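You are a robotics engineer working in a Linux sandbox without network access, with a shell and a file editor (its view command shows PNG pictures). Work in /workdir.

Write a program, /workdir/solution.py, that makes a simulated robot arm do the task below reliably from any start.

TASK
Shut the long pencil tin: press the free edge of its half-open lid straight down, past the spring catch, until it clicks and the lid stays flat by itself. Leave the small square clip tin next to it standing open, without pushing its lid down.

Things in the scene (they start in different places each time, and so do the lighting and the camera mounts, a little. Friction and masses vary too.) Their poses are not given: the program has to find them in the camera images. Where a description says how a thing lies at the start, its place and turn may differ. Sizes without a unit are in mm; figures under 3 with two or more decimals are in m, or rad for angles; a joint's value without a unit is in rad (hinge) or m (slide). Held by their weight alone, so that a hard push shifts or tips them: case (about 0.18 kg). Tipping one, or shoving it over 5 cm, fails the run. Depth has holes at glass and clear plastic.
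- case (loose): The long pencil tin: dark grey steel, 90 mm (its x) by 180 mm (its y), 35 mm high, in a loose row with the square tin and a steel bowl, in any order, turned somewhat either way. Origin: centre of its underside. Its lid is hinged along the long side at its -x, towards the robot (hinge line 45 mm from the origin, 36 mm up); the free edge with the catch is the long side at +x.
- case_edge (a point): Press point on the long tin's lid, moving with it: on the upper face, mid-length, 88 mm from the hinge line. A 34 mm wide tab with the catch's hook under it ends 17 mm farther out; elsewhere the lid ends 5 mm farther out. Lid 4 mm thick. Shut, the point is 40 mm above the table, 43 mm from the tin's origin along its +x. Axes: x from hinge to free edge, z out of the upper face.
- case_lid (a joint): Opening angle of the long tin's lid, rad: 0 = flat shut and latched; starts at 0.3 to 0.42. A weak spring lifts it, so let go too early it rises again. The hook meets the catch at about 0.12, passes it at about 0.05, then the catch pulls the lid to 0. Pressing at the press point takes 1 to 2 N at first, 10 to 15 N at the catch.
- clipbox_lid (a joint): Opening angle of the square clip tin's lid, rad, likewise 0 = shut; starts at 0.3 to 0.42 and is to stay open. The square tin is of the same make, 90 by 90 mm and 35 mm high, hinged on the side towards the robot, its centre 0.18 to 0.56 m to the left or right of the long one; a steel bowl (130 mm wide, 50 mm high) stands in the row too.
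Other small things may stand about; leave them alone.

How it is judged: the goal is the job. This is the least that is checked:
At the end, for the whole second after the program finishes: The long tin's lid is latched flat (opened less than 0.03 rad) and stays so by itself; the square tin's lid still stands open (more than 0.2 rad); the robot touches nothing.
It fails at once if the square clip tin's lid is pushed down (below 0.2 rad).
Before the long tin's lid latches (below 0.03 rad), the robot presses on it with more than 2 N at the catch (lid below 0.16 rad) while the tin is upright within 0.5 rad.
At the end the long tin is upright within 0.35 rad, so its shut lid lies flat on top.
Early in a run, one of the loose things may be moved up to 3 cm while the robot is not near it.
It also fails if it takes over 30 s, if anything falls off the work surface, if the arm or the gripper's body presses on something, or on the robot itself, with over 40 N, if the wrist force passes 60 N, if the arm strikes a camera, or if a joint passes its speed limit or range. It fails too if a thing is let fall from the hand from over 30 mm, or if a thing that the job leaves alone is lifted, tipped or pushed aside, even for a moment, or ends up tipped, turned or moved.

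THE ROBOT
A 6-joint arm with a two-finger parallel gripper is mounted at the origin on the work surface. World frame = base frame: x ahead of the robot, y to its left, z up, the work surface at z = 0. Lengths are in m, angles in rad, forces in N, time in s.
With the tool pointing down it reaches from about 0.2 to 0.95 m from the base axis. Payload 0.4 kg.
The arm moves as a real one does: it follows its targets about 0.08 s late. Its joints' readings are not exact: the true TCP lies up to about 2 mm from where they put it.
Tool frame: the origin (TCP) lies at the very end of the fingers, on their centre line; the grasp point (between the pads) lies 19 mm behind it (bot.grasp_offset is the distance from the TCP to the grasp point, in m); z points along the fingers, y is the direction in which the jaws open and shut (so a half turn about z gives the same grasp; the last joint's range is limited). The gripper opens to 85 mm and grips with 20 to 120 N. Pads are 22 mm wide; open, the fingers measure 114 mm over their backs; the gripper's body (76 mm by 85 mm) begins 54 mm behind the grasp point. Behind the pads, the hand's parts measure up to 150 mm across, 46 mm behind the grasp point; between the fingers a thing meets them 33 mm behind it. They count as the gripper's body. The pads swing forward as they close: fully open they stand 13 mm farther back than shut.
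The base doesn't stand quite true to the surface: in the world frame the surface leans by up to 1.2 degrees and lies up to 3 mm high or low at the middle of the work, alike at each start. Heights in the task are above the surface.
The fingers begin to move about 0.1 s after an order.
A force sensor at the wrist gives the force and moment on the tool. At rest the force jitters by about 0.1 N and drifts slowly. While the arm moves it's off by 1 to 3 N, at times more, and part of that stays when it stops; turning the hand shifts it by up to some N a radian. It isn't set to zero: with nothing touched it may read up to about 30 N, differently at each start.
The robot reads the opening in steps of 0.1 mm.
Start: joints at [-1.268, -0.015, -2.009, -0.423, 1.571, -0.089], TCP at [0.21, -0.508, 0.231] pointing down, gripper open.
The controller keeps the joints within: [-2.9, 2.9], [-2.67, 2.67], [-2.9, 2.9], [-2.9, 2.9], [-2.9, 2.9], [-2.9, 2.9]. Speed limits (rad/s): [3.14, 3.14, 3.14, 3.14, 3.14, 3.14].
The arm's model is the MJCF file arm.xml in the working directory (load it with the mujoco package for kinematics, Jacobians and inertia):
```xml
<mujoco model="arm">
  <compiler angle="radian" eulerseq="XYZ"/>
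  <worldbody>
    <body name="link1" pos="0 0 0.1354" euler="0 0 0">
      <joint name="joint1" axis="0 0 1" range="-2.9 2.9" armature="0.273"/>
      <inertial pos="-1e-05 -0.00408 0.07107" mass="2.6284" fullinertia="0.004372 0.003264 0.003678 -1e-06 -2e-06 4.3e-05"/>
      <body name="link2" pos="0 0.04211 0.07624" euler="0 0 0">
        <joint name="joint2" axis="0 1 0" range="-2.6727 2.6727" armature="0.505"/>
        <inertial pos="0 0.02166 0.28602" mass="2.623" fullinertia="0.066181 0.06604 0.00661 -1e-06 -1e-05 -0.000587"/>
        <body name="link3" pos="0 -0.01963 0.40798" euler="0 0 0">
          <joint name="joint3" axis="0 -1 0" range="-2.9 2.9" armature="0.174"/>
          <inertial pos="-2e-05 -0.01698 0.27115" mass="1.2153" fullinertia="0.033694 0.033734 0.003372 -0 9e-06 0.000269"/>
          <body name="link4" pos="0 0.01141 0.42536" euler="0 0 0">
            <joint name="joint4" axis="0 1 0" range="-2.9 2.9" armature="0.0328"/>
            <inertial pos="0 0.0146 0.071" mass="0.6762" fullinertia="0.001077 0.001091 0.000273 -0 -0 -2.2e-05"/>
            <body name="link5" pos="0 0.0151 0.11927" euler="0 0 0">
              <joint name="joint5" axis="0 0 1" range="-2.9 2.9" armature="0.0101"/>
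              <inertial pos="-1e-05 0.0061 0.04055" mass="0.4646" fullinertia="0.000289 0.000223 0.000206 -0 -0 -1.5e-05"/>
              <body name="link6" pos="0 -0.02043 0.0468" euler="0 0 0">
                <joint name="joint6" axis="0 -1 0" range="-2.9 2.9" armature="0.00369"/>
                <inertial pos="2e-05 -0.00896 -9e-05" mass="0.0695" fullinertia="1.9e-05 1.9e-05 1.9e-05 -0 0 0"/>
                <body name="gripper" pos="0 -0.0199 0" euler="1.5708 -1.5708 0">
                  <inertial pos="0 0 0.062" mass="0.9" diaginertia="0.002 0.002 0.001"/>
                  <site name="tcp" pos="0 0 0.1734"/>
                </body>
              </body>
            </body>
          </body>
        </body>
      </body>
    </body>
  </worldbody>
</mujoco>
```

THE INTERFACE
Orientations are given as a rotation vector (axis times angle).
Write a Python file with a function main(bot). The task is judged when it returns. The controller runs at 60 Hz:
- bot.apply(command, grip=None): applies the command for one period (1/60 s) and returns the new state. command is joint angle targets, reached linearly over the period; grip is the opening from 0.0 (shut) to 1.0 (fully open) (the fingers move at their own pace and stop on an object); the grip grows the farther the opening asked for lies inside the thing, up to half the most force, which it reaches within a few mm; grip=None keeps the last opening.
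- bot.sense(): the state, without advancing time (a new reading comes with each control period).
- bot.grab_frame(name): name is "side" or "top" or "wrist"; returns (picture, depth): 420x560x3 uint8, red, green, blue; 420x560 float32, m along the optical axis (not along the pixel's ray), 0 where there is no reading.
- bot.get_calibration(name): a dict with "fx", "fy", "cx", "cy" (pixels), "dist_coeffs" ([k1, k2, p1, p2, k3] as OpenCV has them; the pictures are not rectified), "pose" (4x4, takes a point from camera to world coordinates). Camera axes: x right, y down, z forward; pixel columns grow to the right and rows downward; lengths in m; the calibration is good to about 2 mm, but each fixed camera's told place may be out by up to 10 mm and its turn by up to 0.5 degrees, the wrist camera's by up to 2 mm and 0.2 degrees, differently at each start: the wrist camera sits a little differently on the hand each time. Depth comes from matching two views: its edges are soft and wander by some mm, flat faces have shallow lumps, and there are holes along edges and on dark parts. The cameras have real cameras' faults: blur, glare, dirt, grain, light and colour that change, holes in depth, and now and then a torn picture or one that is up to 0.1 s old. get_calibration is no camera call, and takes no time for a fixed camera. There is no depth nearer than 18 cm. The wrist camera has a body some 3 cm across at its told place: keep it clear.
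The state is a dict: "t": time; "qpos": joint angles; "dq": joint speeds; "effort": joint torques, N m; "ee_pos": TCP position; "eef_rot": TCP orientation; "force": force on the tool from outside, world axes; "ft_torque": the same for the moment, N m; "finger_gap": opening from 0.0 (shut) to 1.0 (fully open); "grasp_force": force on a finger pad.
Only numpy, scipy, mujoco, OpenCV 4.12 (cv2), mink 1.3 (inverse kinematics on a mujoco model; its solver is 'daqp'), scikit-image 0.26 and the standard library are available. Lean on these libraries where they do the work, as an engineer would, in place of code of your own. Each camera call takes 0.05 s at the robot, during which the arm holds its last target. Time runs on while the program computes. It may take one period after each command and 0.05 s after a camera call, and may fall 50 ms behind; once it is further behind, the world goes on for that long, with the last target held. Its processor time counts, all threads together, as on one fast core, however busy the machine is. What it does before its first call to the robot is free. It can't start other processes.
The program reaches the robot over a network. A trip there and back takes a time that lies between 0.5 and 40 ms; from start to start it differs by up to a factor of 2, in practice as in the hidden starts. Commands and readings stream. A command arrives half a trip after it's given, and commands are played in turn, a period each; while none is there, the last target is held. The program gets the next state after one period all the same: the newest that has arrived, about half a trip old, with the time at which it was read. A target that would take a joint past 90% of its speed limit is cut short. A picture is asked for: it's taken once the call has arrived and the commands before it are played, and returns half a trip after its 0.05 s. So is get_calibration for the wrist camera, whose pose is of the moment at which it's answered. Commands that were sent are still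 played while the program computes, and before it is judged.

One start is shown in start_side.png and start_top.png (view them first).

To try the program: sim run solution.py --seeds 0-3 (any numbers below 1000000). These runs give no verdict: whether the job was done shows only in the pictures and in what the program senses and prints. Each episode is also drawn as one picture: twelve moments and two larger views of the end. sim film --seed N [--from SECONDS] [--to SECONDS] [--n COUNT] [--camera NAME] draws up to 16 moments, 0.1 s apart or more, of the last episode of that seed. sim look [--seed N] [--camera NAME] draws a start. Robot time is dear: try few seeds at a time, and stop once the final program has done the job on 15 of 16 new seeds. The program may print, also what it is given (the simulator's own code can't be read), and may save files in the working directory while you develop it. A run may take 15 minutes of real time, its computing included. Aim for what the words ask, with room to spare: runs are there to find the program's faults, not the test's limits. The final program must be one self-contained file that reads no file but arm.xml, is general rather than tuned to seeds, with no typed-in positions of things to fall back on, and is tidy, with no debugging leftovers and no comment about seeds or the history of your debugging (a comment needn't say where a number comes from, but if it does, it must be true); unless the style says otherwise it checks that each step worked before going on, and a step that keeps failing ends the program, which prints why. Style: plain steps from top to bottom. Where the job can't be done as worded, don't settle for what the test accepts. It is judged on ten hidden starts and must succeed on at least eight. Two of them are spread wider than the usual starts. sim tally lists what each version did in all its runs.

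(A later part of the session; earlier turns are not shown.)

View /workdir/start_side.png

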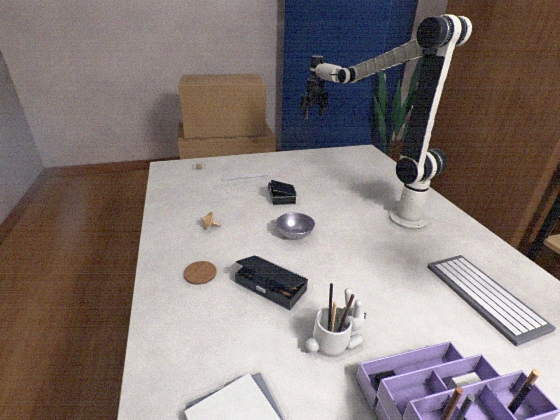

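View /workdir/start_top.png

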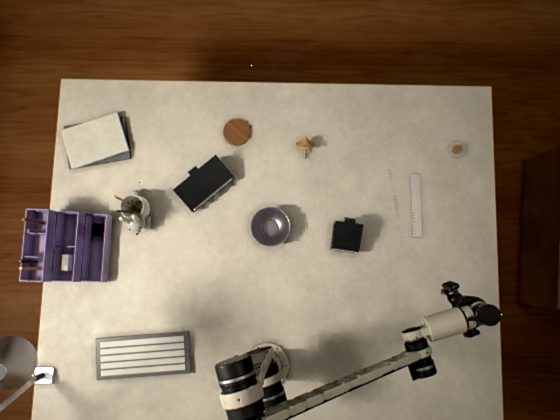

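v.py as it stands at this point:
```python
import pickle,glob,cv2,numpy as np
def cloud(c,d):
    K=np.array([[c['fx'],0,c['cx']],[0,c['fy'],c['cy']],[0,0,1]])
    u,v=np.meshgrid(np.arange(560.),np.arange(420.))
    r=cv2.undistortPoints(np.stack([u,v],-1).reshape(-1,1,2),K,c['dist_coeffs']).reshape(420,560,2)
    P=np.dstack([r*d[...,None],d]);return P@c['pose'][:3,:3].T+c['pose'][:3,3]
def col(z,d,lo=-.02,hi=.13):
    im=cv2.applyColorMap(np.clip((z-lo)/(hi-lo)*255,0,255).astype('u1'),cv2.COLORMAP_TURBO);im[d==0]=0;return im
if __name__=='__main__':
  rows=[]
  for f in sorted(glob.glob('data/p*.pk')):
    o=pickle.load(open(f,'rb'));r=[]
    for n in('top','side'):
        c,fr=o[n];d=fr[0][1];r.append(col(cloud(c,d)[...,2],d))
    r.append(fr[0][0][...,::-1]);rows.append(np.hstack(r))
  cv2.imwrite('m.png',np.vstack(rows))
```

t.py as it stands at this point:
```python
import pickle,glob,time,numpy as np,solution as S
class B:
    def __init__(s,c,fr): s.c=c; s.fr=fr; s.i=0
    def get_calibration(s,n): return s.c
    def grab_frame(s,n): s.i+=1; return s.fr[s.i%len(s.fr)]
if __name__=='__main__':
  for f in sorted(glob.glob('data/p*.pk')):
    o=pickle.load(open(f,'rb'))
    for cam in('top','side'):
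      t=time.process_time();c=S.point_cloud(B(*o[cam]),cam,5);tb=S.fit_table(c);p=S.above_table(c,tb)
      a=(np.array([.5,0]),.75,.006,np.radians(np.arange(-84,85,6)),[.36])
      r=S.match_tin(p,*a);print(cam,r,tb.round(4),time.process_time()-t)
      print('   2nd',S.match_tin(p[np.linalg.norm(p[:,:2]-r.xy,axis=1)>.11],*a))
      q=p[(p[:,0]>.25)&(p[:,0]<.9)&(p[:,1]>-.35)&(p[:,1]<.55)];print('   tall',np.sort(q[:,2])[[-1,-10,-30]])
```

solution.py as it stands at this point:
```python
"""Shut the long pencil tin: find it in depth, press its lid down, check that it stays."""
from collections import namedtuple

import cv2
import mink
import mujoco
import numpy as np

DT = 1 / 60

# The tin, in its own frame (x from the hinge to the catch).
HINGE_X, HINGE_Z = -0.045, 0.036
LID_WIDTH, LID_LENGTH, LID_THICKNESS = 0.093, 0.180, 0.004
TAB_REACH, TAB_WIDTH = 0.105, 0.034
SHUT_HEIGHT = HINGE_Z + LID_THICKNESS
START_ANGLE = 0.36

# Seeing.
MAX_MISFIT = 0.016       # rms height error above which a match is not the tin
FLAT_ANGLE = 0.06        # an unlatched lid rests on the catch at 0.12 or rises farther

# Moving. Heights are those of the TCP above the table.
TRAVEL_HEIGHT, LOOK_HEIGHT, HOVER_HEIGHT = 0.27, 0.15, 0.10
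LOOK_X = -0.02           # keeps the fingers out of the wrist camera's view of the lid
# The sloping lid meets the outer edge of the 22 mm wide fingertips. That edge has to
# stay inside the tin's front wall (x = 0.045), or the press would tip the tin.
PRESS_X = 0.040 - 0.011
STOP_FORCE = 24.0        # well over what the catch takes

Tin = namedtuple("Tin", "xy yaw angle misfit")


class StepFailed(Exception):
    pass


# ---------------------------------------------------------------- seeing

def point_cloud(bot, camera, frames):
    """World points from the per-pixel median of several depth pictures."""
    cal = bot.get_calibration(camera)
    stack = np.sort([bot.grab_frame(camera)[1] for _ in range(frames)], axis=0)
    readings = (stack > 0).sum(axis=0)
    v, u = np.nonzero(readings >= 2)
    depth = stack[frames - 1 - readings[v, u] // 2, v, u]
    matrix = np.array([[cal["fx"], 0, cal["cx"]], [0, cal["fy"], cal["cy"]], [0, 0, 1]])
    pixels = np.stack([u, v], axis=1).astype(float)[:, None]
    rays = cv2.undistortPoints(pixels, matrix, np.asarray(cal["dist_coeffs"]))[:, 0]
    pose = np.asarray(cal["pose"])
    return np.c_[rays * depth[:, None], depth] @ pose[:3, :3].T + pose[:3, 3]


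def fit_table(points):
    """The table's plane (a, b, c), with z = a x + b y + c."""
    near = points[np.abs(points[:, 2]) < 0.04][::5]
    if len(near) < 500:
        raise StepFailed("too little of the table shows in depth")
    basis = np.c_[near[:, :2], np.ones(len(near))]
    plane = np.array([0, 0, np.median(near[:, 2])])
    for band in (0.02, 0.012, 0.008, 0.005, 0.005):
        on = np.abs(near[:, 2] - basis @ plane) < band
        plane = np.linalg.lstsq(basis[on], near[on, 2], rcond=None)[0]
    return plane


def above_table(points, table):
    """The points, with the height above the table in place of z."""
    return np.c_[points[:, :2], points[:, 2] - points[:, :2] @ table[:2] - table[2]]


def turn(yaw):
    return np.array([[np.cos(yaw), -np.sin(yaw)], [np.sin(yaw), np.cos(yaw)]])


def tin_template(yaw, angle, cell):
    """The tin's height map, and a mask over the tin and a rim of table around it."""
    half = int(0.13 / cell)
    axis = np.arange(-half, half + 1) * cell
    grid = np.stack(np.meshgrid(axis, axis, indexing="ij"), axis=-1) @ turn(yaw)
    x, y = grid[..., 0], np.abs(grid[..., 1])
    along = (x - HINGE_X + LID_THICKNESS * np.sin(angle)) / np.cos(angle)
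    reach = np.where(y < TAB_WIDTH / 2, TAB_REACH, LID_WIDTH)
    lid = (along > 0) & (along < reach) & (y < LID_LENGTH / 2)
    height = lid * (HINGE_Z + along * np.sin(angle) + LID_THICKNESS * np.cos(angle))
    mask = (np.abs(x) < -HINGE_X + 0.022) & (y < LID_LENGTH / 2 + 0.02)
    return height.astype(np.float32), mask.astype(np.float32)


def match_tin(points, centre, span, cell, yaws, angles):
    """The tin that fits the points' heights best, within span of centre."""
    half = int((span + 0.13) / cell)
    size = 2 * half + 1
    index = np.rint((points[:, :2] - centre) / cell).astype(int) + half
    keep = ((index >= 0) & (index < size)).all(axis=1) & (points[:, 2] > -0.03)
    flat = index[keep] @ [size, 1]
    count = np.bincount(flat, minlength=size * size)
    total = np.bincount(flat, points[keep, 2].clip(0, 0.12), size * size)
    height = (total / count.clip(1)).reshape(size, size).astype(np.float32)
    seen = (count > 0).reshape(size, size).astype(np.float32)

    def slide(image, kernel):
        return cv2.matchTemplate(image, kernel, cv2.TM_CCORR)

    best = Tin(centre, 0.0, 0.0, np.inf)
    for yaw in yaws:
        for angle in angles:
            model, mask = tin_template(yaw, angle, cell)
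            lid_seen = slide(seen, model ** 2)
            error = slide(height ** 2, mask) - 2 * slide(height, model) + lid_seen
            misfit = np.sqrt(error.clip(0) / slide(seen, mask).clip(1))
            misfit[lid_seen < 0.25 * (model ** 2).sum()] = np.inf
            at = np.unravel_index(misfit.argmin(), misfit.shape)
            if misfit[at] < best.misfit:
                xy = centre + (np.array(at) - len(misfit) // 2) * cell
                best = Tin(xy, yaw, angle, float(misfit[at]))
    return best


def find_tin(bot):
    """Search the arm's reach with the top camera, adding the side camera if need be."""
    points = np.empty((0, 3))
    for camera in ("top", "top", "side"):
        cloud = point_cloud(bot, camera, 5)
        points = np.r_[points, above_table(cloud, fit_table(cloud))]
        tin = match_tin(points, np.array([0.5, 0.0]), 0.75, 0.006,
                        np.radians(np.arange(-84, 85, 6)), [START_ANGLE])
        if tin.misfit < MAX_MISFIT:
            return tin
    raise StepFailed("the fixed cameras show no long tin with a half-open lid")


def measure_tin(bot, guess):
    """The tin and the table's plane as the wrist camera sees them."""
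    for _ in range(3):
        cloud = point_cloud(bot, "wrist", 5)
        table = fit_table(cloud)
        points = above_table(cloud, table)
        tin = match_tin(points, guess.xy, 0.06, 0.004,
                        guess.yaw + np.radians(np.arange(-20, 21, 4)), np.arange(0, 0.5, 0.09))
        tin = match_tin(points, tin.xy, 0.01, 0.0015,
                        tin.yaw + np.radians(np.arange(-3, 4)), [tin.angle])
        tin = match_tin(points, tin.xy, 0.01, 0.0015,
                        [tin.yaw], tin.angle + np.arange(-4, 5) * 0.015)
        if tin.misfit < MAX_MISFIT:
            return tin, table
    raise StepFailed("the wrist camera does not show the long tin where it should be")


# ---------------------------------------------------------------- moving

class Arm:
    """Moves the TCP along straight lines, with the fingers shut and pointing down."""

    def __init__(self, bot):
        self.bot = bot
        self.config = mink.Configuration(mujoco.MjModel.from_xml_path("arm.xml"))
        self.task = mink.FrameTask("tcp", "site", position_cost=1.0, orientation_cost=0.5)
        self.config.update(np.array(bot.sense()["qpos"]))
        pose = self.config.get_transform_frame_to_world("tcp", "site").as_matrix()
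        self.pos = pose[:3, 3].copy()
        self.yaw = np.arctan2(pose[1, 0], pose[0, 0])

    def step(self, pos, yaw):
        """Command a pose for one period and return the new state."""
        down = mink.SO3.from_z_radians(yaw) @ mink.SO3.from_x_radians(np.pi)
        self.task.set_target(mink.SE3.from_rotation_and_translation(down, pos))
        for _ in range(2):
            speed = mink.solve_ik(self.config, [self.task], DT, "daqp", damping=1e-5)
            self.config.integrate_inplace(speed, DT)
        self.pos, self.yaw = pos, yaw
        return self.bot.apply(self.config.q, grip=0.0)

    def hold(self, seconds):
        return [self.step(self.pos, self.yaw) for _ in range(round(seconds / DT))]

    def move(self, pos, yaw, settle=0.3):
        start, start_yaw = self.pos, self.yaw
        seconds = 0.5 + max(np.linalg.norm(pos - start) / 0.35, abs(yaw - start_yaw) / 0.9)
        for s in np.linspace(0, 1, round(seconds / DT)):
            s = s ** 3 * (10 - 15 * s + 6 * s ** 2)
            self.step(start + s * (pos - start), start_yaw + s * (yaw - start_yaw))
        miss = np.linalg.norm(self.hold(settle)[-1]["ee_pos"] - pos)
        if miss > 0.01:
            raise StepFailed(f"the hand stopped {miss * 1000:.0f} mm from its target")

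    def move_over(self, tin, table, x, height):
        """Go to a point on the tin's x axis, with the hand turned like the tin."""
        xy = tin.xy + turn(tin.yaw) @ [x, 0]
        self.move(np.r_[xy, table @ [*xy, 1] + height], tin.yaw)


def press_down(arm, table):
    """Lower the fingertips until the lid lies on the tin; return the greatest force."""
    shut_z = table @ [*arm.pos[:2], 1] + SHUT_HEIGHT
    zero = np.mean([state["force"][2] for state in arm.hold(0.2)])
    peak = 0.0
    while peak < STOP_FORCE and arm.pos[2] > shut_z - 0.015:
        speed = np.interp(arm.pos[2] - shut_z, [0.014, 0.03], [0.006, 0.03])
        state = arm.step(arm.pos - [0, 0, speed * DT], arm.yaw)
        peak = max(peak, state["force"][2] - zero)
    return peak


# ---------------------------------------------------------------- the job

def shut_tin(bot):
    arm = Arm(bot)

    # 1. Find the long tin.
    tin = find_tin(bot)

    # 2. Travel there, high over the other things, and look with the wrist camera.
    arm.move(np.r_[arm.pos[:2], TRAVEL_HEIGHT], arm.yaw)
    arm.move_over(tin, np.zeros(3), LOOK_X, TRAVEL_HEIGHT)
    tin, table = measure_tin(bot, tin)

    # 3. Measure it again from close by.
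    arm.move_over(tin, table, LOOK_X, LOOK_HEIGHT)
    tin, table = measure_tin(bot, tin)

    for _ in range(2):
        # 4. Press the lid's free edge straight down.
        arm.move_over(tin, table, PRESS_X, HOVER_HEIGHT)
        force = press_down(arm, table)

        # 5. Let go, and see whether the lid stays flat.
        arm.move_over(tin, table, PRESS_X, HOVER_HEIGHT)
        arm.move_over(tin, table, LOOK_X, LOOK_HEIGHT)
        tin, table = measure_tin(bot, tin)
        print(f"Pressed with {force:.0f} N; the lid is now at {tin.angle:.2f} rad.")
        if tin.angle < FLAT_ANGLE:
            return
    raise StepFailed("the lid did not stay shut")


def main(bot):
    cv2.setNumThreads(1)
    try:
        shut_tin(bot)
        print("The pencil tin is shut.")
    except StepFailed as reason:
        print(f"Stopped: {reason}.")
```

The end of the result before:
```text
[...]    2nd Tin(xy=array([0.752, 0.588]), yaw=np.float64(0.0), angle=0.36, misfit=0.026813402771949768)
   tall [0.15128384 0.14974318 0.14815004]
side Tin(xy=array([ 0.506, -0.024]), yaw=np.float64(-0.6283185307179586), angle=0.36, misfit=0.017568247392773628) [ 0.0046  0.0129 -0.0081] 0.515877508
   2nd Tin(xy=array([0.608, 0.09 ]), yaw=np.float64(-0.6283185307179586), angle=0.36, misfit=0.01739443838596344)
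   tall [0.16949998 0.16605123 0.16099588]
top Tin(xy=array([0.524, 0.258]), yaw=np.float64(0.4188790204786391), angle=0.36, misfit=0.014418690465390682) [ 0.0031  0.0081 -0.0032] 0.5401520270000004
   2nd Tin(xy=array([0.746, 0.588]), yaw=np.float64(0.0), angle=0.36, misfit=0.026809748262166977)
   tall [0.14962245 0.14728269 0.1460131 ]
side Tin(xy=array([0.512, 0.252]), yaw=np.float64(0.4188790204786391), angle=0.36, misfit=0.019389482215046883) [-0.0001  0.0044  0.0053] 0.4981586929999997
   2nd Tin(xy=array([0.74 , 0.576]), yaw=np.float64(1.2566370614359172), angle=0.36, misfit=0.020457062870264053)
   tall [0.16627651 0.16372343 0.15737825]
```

```bash
cd /workdir; python3 - <<'E'
s=open('solution.py').read()
s=s.replace('MAX_MISFIT = 0.016','MAX_MISFIT = 0.021')
s=s.replace('''with the top camera, adding the side camera if need be."""
    points = np.empty((0, 3))
    for camera in ("top", "top", "side"):
        cloud = point_cloud(bot, camera, 5)
        points = np.r_[points, above_table(cloud, fit_table(cloud))]
''','''with the top camera."""
    for _ in range(3):
        cloud = point_cloud(bot, "top", 5)
        points = above_table(cloud, fit_table(cloud))
''').replace('the fixed cameras show no','the top camera shows no')
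open('solution.py','w').write(s)
E
cat > show.py <<'E'
import pickle,glob,sys,cv2,numpy as np,solution as S
from v import *
rows=[]
for f in sorted(glob.glob('data/r*.pk'))[-int(sys.argv[1]):]:
    log,looks=pickle.load(open(f,'rb'));r=[]
    L=[l for l in looks if l['n']=='wrist']
    for k,l in enumerate([L[min(1,len(L)-1)],L[-1]]):
        c=l['c'];im,d=l['fr'][-1];im=(255*(im[...,::-1]/255)**.6).astype('u1').copy();h=col(cloud(c,d)[...,2],d,-.02,.09)
        if 'tin' in l:
            t=S.Tin(*l['tin']);P=cloud(c,d)[d>0];tb=S.fit_table(P)
            o=np.array([[0,-.09],[.093,-.09],[.093,-.017],[.105,-.017],[.105,.017],[.093,.017],[.093,.09],[0,.09]]);a=t.angle
            xy=np.c_[-.045+o[:,0]*np.cos(a)-.004*np.sin(a),o[:,1]]@S.turn(t.yaw).T+t.xy
            W=np.c_[xy,.036+o[:,0]*np.sin(a)+.004*np.cos(a)+xy@tb[:2]+tb[2]]
            C=(W-c['pose'][:3,3])@c['pose'][:3,:3];K=np.array([[c['fx'],0,c['cx']],[0,c['fy'],c['cy']],[0,0,1]])
            u=cv2.projectPoints(C,np.zeros(3),np.zeros(3),K,c['dist_coeffs'])[0].round().astype('i4')
            for i in(im,h):cv2.polylines(i,[u],True,(255,0,255),1)
        r+=[im,h] if k==0 else [im]
    g=np.full((420,560,3),255,'u1');z=np.array([p[2] for s,p in log]);i=z.argmin();sl=slice(max(0,i-230),i+49)
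    F=np.array([s['force'] for s,p in log])[sl];F=F-F[0];ze=np.array([s['ee_pos'][2] for s,p in log])[sl]
    z0=tb@[*log[i][1][:2],1]+.04
    for y in range(-10,41,10):cv2.line(g,(0,330-y*8),(560,330-y*8),(200,200,200));cv2.putText(g,str(y),(0,330-y*8),0,.4,(0,0,0))
    for y,cc in((F[:,2],(0,0,255)),(F[:,0],(0,200,255)),(F[:,1],(200,200,0)),((ze-z0)*1e3,(255,0,0)),((z[sl]-z0)*1e3,(0,150,0))):
        cv2.polylines(g,[np.c_[np.arange(len(y))*2,330-y*8].astype('i4')],False,cc)
    rows.append(np.hstack(r+[g]))
cv2.imwrite('m.png',np.vstack(rows))
E
cat solution.py hook.py > dev.py; sim run dev.py --seeds 0-2; python3 show.py 3
```

View /workdir/m.png

```text
seed 0: ran (17.33 s, 0.87 s of it while the program computed)
  peaks (forces smoothed over 0.04 s; joint_speed as a share of its limit): {'wrist_N': 25.52, 'joint_speed': 0.39}
  printed:
    0.4s find_tin xy=[584.  60.] yaw=-18.0 a=0.360 mis=13.6 
    4.6s measure_tin xy=[569.   62.5] yaw=-21.0 a=0.225 mis=12.1 (array([ 0.0058,  0.0113, -0.0043]), np.float64(-0.3))
    6.3s measure_tin xy=[570.5  62.5] yaw=-21.0 a=0.240 mis=13.8 (array([ 0.0057,  0.0126, -0.0033]), np.float64(0.8))
    16.0s measure_tin xy=[564.  65.] yaw=-21.0 a=0.000 mis=10.2 (array([ 0.0053,  0.0126, -0.0032]), np.float64(0.6))
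    Pressed with 25 N; the lid is now at 0.00 rad.
    The pencil tin is shut.
    data/r1799215793355282888.pk
seed 1: ran (16.64 s, 0.82 s of it while the program computed)
  peaks (forces smoothed over 0.04 s; joint_speed as a share of its limit): {'wrist_N': 24.32, 'joint_speed': 0.23}
  printed:
    0.5s find_tin xy=[ 488. -240.] yaw=12.0 a=0.360 mis=12.0 
    4.2s measure_tin xy=[ 486.5 -254.5] yaw=10.0 a=0.300 mis=12.9 (array([ 0.0056,  0.0055, -0.004 ]), np.float64(-2.7))
    5.8s measure_tin xy=[ 486.5 -254.5] yaw=10.0 a=0.270 mis=15.2 (array([ 0.0071,  0.0038, -0.0044]), np.float64(-1.8))
    15.3s measure_tin xy=[ 484. -256.] yaw=11.0 a=0.000 mis=10.5 (array([ 0.0061,  0.0031, -0.0042]), np.float64(-2.0))
    Pressed with 24 N; the lid is now at 0.00 rad.
    The pencil tin is shut.
    data/r1799215791429464231.pk
seed 2: ran (18.25 s, 0.85 s of it while the program computed)
  peaks (forces smoothed over 0.04 s; joint_speed as a share of its limit): {'wrist_N': 25.11, 'joint_speed': 0.45}
  printed:
    0.4s find_tin xy=[584. 276.] yaw=-12.0 a=0.360 mis=13.1 
    5.1s measure_tin xy=[562.5 270.5] yaw=-12.0 a=0.300 mis=12.7 (array([ 0.0052,  0.0075, -0.0014]), np.float64(3.6))
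    6.8s measure_tin xy=[562.5 272. ] yaw=-13.0 a=0.270 mis=14.1 (array([ 0.0056,  0.0078, -0.0016]), np.float64(3.7))
    16.9s measure_tin xy=[558.5 273. ] yaw=-12.0 a=0.000 mis=9.5 (array([ 0.0052,  0.0079, -0.0016]), np.float64(3.4))
    Pressed with 24 N; the lid is now at 0.00 rad.
    The pencil tin is shut.
    data/r1799215794063016384.pk
seed 0 drawn, picture: /workdir/pics/film_7_0.png
seed 1 drawn, picture: /workdir/pics/film_7_1.png
seed 2 drawn, picture: /workdir/pics/film_7_2.png
3 run
```

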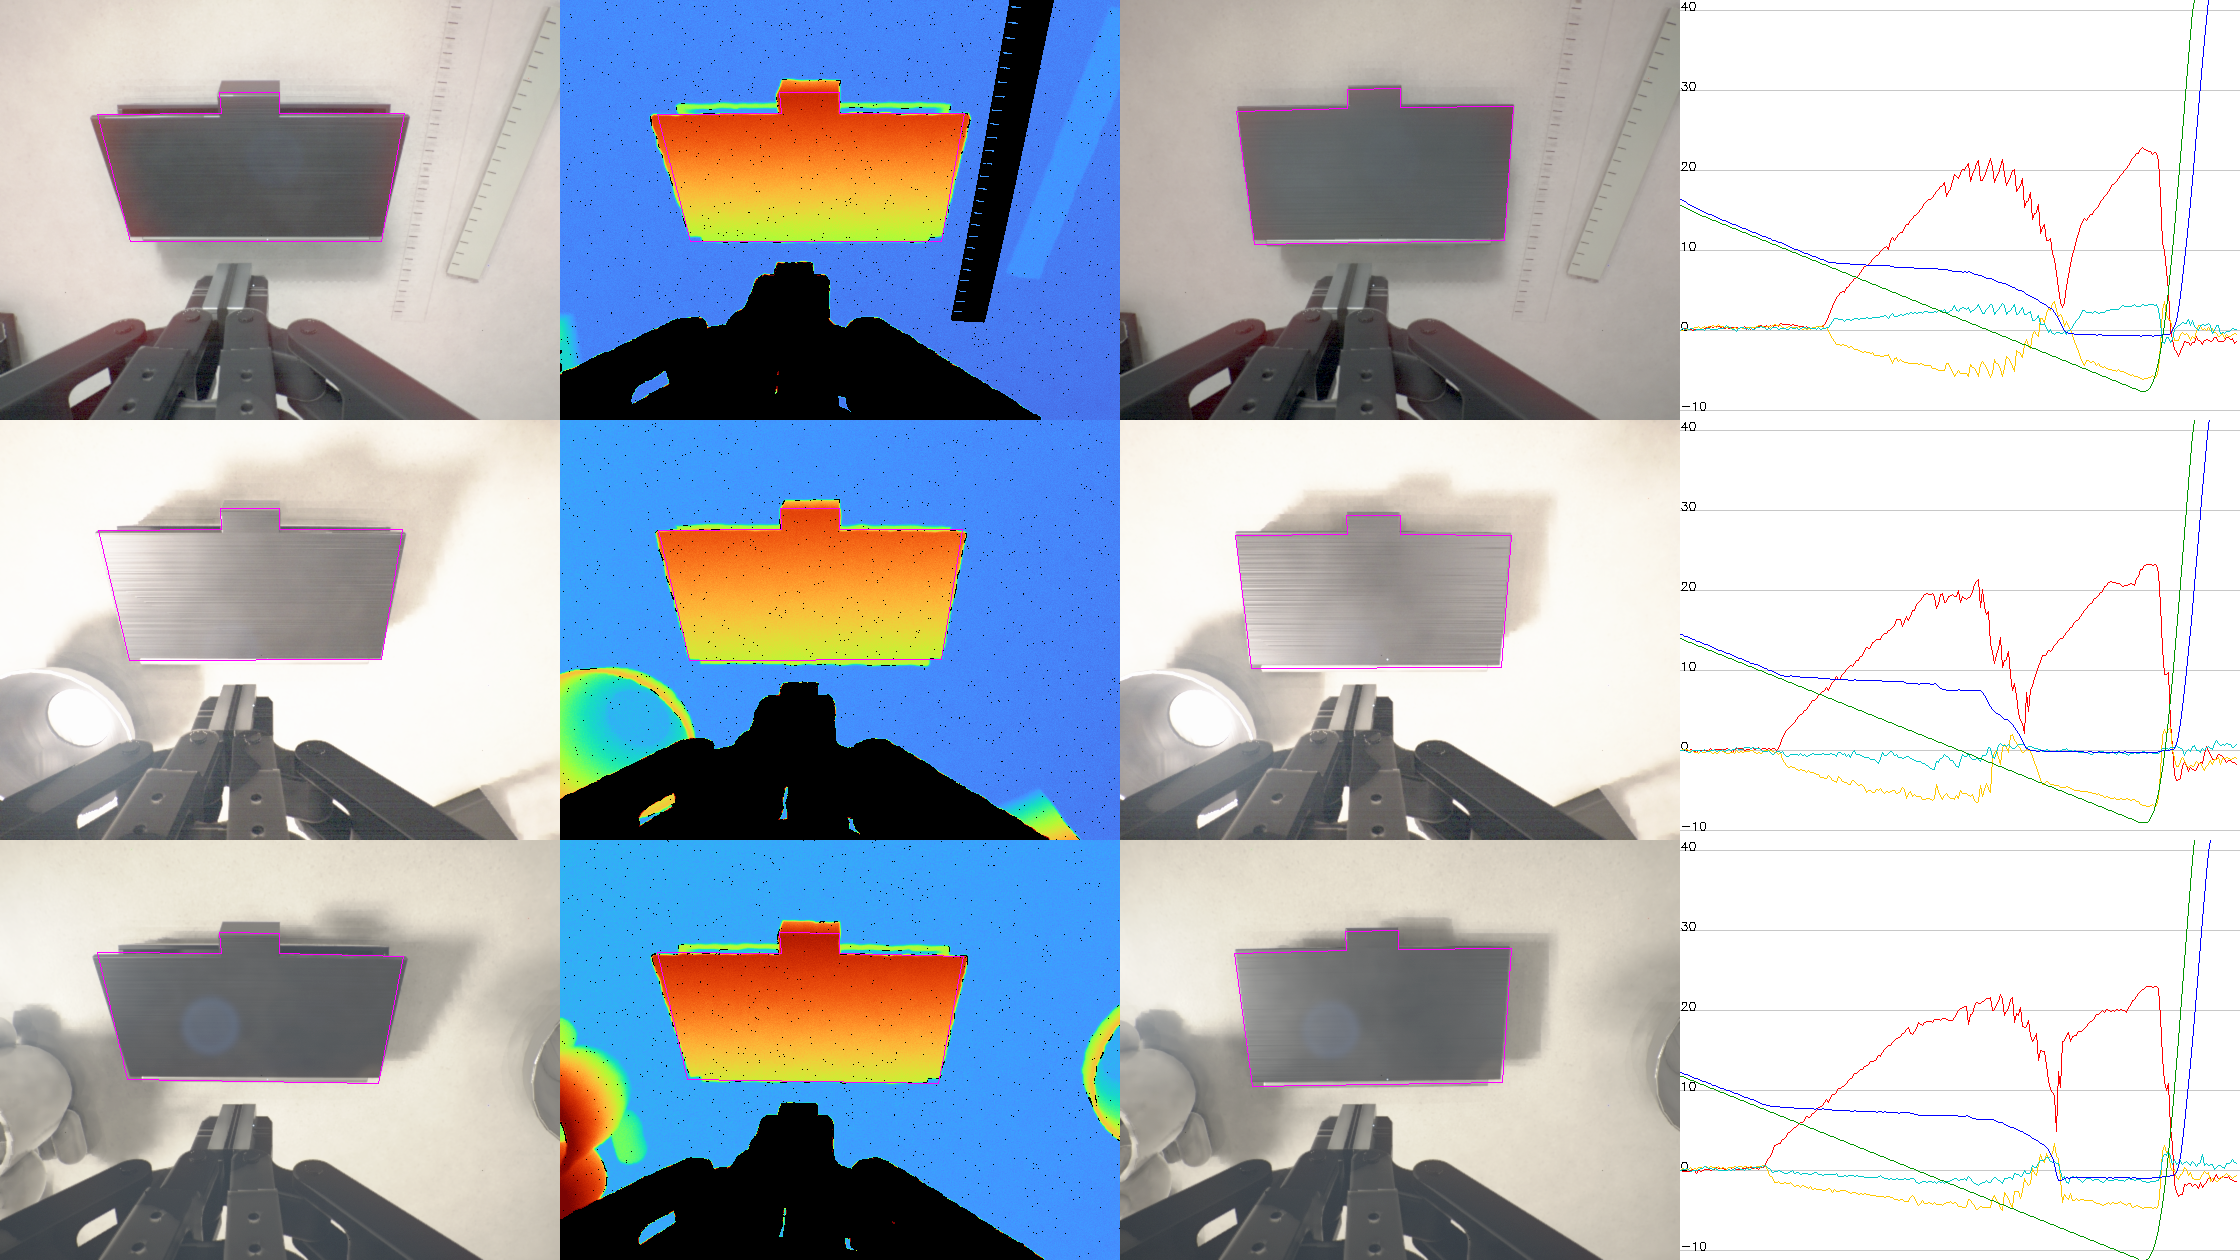

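```bash
cd /workdir; python3 - <<'E'
s=open('solution.py').read()
a=s.index('    flat = index[keep]');b=s.index('    def slide')
s=s[:a]+'''    highest = np.full(size * size, -1.0)
    np.maximum.at(highest, index[keep] @ [size, 1], points[keep, 2].clip(0, 0.12))
    highest = highest.reshape(size, size)
    height = highest.clip(0).astype(np.float32)
    seen = (highest >= 0).astype(np.float32)

'''+s[b:]
s=s.replace('''    height = lid * (HINGE_Z + along * np.sin(angle) + LID_THICKNESS * np.cos(angle))
''','''    body = (np.abs(x) < -HINGE_X) & (y < LID_LENGTH / 2)
    lid_height = HINGE_Z + along * np.sin(angle) + LID_THICKNESS * np.cos(angle)
    height = np.where(lid, lid_height, body * HINGE_Z)
''')
open('solution.py','w').write(s)
E
cat > t2.py <<'E'
import pickle,glob,sys,numpy as np,solution as S
from t import B
from scipy.spatial.transform import Rotation as R
np.set_printoptions(precision=2,suppress=True)
for f in sorted(glob.glob('data/r*.pk'))[-3:]:
    log,looks=pickle.load(open(f,'rb'));T=[]
    for l in looks[1:]:
        t,tb=S.measure_tin(B(l['c'],l['fr']),S.Tin(*l['tin']));T.append(t)
        p=S.above_table(S.point_cloud(B(l['c'],l['fr']),'',5),tb);q=(p[:,:2]-t.xy)@S.turn(t.yaw);k=(abs(q)<[.028,.075]).all(1)
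        m,c=np.polyfit(q[k,0]+.045,p[k,2],1)
        print(t.xy*1e3,np.degrees(t.yaw).round(1),round(t.angle,3),round(t.misfit*1e3,1),'slope',np.arctan(m).round(3),'h',(c*1e3).round(1))
    z=np.array([p[2] for s,p in log]);i=z.argmin();s0=log[i-225][0];t=T[-1];Rz=R.from_euler('z',t.yaw).as_matrix()
    for s,p in log[i-225:i+1:15]:
        print(' tcp',(s['ee_pos']-[*t.xy,tb@[*p[:2],1]])@Rz*1e3,'F',(s['force']-s0['force'])@Rz,'M',(s['ft_torque']-s0['ft_torque'])@Rz,'tilt',np.degrees(R.from_rotvec(s['eef_rot']).as_matrix()[:,2]@Rz)[:2])
    F=np.array([(s['force']-s0['force'])@Rz for s,p in log[i-150:i-70]]);M=np.array([(s['ft_torque']-s0['ft_torque'])@Rz for s,p in log[i-150:i-70]])
    print('rz,rx',np.linalg.lstsq(np.c_[F[:,0],-F[:,2]],M[:,1],rcond=None)[0]*1e3)
E
python3 t2.py; python3 t.py | grep -A1 ^top
```

View /workdir/pics/film_7_2.png

```text
[ 489.  -254.5] 10.0 0.36 13.5 slope 0.361 h 42.4
[ 489.  -253.5] 10.0 0.345 16.0 slope 0.389 h 40.4
[ 485. -255.] 10.0 0.015 12.0 slope -0.007 h 40.3
 tcp [30.7   0.31 55.66] F [0. 0. 0.] M [0. 0. 0.] tilt [ 0.01 -0.01]
 tcp [30.7   0.31 53.92] F [ 0.17 -0.01  0.29] M [ 0.  0. -0.] tilt [ 0.01 -0.  ]
 tcp [30.68  0.35 52.42] F [0.11 0.07 0.05] M [ 0.02  0.   -0.02] tilt [0.01 0.  ]
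 tcp [30.69  0.3  50.94] F [ 0.29 -0.03  0.73] M [ 0.01 -0.01 -0.02] tilt [ 0.01 -0.  ]
 tcp [30.68  0.31 49.43] F [-0.15 -0.01  0.1 ] M [ 0.03  0.01 -0.02] tilt [ 0.01 -0.  ]
 tcp [30.86  0.16 48.39] F [-1.89  1.52  4.63] M [0.32 0.37 0.  ] tilt [ 0.05 -0.05]
 tcp [31.45 -0.53 48.16] F [-2.89  1.83  8.42] M [ 0.39  0.55 -0.01] tilt [ 0.17 -0.2 ]
 tcp [32.1  -1.13 47.91] F [-3.62  2.37 12.16] M [0.48 0.66 0.  ] tilt [ 0.32 -0.33]
 tcp [32.8  -1.76 47.71] F [-4.33  2.73 16.3 ] M [ 0.56  0.81 -0.03] tilt [ 0.47 -0.47]
 tcp [33.4  -2.28 47.33] F [-5.15  3.49 19.52] M [ 0.66  0.88 -0.02] tilt [ 0.61 -0.57]
 tcp [33.82 -2.53 46.45] F [-5.51  4.06 21.38] M [ 0.82  0.94 -0.02] tilt [ 0.69 -0.62]
 tcp [34.09 -2.6  44.96] F [-2.7   2.73 17.98] M [ 0.58  0.46 -0.03] tilt [ 0.71 -0.62]
 tcp [34.21 -2.45 42.77] F [ 2.1  -0.49 11.35] M [ 0.05 -0.43 -0.03] tilt [ 0.7  -0.55]
 tcp [32.84 -1.73 39.49] F [-3.28  2.26 12.87] M [ 0.5   0.69 -0.02] tilt [ 0.4  -0.39]
 tcp [33.46 -2.33 39.41] F [-4.69  3.17 17.67] M [ 0.67  0.95 -0.03] tilt [ 0.54 -0.53]
 tcp [34.15 -2.99 39.29] F [-5.73  3.78 22.54] M [ 0.78  1.11 -0.04] tilt [ 0.69 -0.68]
rz,rx [-215.34   10.25]
[570.   62.5] -21.0 0.27 12.8 slope 0.274 h 42.2
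[570.5  61.5] -22.0 0.27 14.5 slope 0.306 h 40.3
[565.  65.] -21.0 0.0 11.5 slope -0.008 h 40.2
 tcp [35.44 -1.1  54.02] F [0. 0. 0.] M [0. 0. 0.] tilt [ 0.02 -0.02]
 tcp [35.45 -1.09 52.51] F [ 0.07  0.29 -0.07] M [ 0.    0.01 -0.03] tilt [ 0.01 -0.  ]
 tcp [35.42 -1.16 50.95] F [-0.04  0.45  0.09] M [-0.01 -0.01 -0.01] tilt [ 0. -0.]
 tcp [35.28 -0.99 49.41] F [-0.11 -0.14  0.77] M [-0.11  0.01 -0.01] tilt [-0.   -0.02]
 tcp [35.8  -0.33 49.1 ] F [-2.33 -1.16  5.78] M [-0.29  0.4  -0.02] tilt [0.16 0.04]
 tcp [36.53  0.18 48.86] F [-3.07 -1.2   8.84] M [-0.29  0.54 -0.03] tilt [0.33 0.11]
 tcp [37.44  0.44 48.75] F [-4.15 -2.56 12.73] M [-0.54  0.65 -0.01] tilt [0.54 0.16]
 tcp [38.34  0.86 48.68] F [-4.34 -2.43 16.21] M [-0.48  0.72 -0.01] tilt [0.73 0.25]
 tcp [39.26  0.87 48.32] F [-4.84 -4.07 19.34] M [-0.79  0.78 -0.02] tilt [0.94 0.27]
 tcp [39.9   1.34 47.54] F [-4.1  -2.74 18.38] M [-0.54  0.72 -0.01] tilt [1.09 0.36]
 tcp [39.13  1.74 45.56] F [-4.92 -1.36 13.22] M [-0.31  0.88  0.01] tilt [0.88 0.37]
 tcp [38.28  1.34 41.72] F [0.02 1.   3.59] M [ 0.06 -0.05 -0.01] tilt [0.62 0.28]
 tcp [37.65  1.16 39.88] F [-3.91 -1.34 12.24] M [-0.31  0.81  0.  ] tilt [0.52 0.23]
 tcp [38.5   1.59 39.84] F [-4.58 -1.79 16.57] M [-0.39  0.98  0.  ] tilt [0.72 0.3 ]
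 tcp [39.35  2.05 39.82] F [-5.49 -2.11 20.92] M [-0.47  1.14  0.  ] tilt [0.93 0.38]
 tcp [40.73  2.79 39.8 ] F [-6.11 -2.33 22.44] M [-0.51  1.2   0.02] tilt [1.29 0.53]
rz,rx [-179.14    4.55]
[563.5 270.5] -13.0 0.33 13.4 slope 0.345 h 42.3
[563.5 271. ] -13.0 0.315 14.5 slope 0.38 h 39.6
[559.5 273. ] -12.0 0.0 10.8 slope -0.005 h 40.0
 tcp [32.2  -1.06 51.71] F [0. 0. 0.] M [0. 0. 0.] tilt [-0.   -0.02]
 tcp [32.13 -0.81 50.28] F [-0.12  0.1   0.24] M [ 0.01 -0.02  0.  ] tilt [ 0. -0.]
 tcp [32.19 -0.74 48.89] F [0.08 0.35 0.4 ] M [ 0.06 -0.04  0.01] tilt [0.01 0.02]
 tcp [32.35 -0.54 47.91] F [-1.92 -0.34  3.43] M [-0.08  0.28  0.01] tilt [0.06 0.05]
 tcp [32.98  0.01 47.68] F [-2.23 -0.78  6.74] M [-0.16  0.35 -0.01] tilt [0.21 0.15]
 tcp [33.63  0.52 47.48] F [-2.62 -1.18 10.28] M [-0.23  0.41 -0.01] tilt [0.37 0.24]
 tcp [34.25  1.12 47.34] F [-3.21 -1.35 13.6 ] M [-0.3   0.51  0.01] tilt [0.53 0.34]
 tcp [34.95  1.59 47.2 ] F [-3.63 -1.72 16.82] M [-0.36  0.55  0.  ] tilt [0.7  0.43]
 tcp [35.56  2.12 46.86] F [-4.08 -2.16 18.67] M [-0.4  0.6  0. ] tilt [0.84 0.52]
 tcp [36.75  3.07 46.77] F [-4.52 -2.   20.3 ] M [-0.42  0.62  0.  ] tilt [1.16 0.72]
 tcp [37.42  3.55 46.33] F [-4.56 -2.36 21.66] M [-0.45  0.62 -0.  ] tilt [1.28 0.79]
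 tcp [37.72  3.56 44.89] F [-3.62 -1.31 20.35] M [-0.25  0.43  0.01] tilt [1.29 0.81]
 tcp [37.53  3.22 42.1 ] F [ 1.11  1.53 10.13] M [ 0.33 -0.38  0.03] tilt [1.17 0.75]
 tcp [35.93  2.12 39.1 ] F [-3.61 -1.89 17.46] M [-0.4   0.75  0.01] tilt [0.78 0.51]
 tcp [36.69  2.77 39.07] F [-4.2  -1.96 19.93] M [-0.41  0.85  0.03] tilt [0.98 0.64]
 tcp [37.83  3.62 39.04] F [-4.63 -1.92 22.38] M [-0.47  0.89  0.04] tilt [1.28 0.83]
rz,rx [-224.45   17.55]
top Tin(xy=array([ 0.488, -0.24 ]), yaw=np.float64(0.20943951023931956), angle=0.36, misfit=0.013520484790205956) [ 0.0004  0.0162 -0.0006] 0.5904083620000001
   2nd Tin(xy=array([0.572, 0.078]), yaw=np.float64(1.1519173063162575), angle=0.36, misfit=0.02536492981016636)
--
top Tin(xy=array([0.644, 0.234]), yaw=np.float64(-0.7330382858376184), angle=0.36, misfit=0.015296473167836666) [-0.0002  0.0088 -0.0101] 0.5285871530000001
   2nd Tin(xy=array([ 0.5  , -0.348]), yaw=np.float64(0.0), angle=0.36, misfit=0.025299694389104843)
--
top Tin(xy=array([ 0.506, -0.012]), yaw=np.float64(-0.6283185307179586), angle=0.36, misfit=0.013810503296554089) [ 0.0022  0.0088 -0.0077] 0.515682408
   2nd Tin(xy=array([0.752, 0.588]), yaw=np.float64(0.0), angle=0.36, misfit=0.026349259540438652)
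--
top Tin(xy=array([0.524, 0.258]), yaw=np.float64(0.4188790204786391), angle=0.36, misfit=0.015618800185620785) [ 0.0031  0.0081 -0.0032] 0.4819986629999997
   2nd Tin(xy=array([0.578, 0.06 ]), yaw=np.float64(-1.0471975511965976), angle=0.36, misfit=0.02607576921582222)
```

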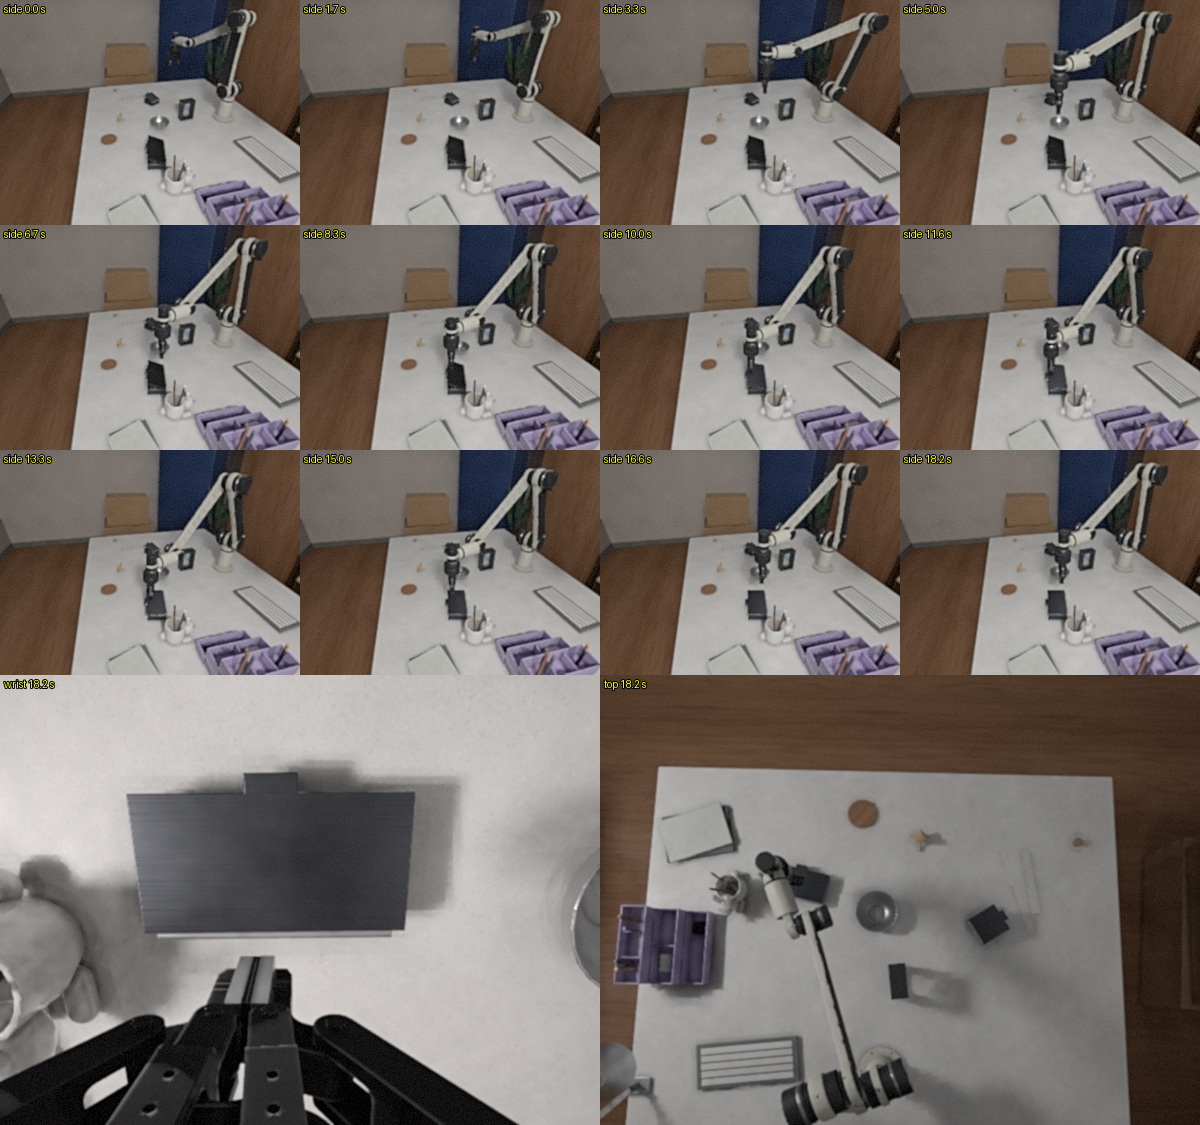

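```bash
cd /workdir; sim film --seed 0 --from 7.5 --to 14.5 --n 12 --camera side; sim film --seed 0 --from 7.5 --to 14.5 --n 12 --camera wrist; ls -t pics | head -3
```

```text
picture: /workdir/pics/part_0_0.png
picture: /workdir/pics/part_1_0.png
part_1_0.png
part_0_0.png
film_7_2.png
```

View /workdir/pics/part_0_0.png

View /workdir/pics/part_1_0.png

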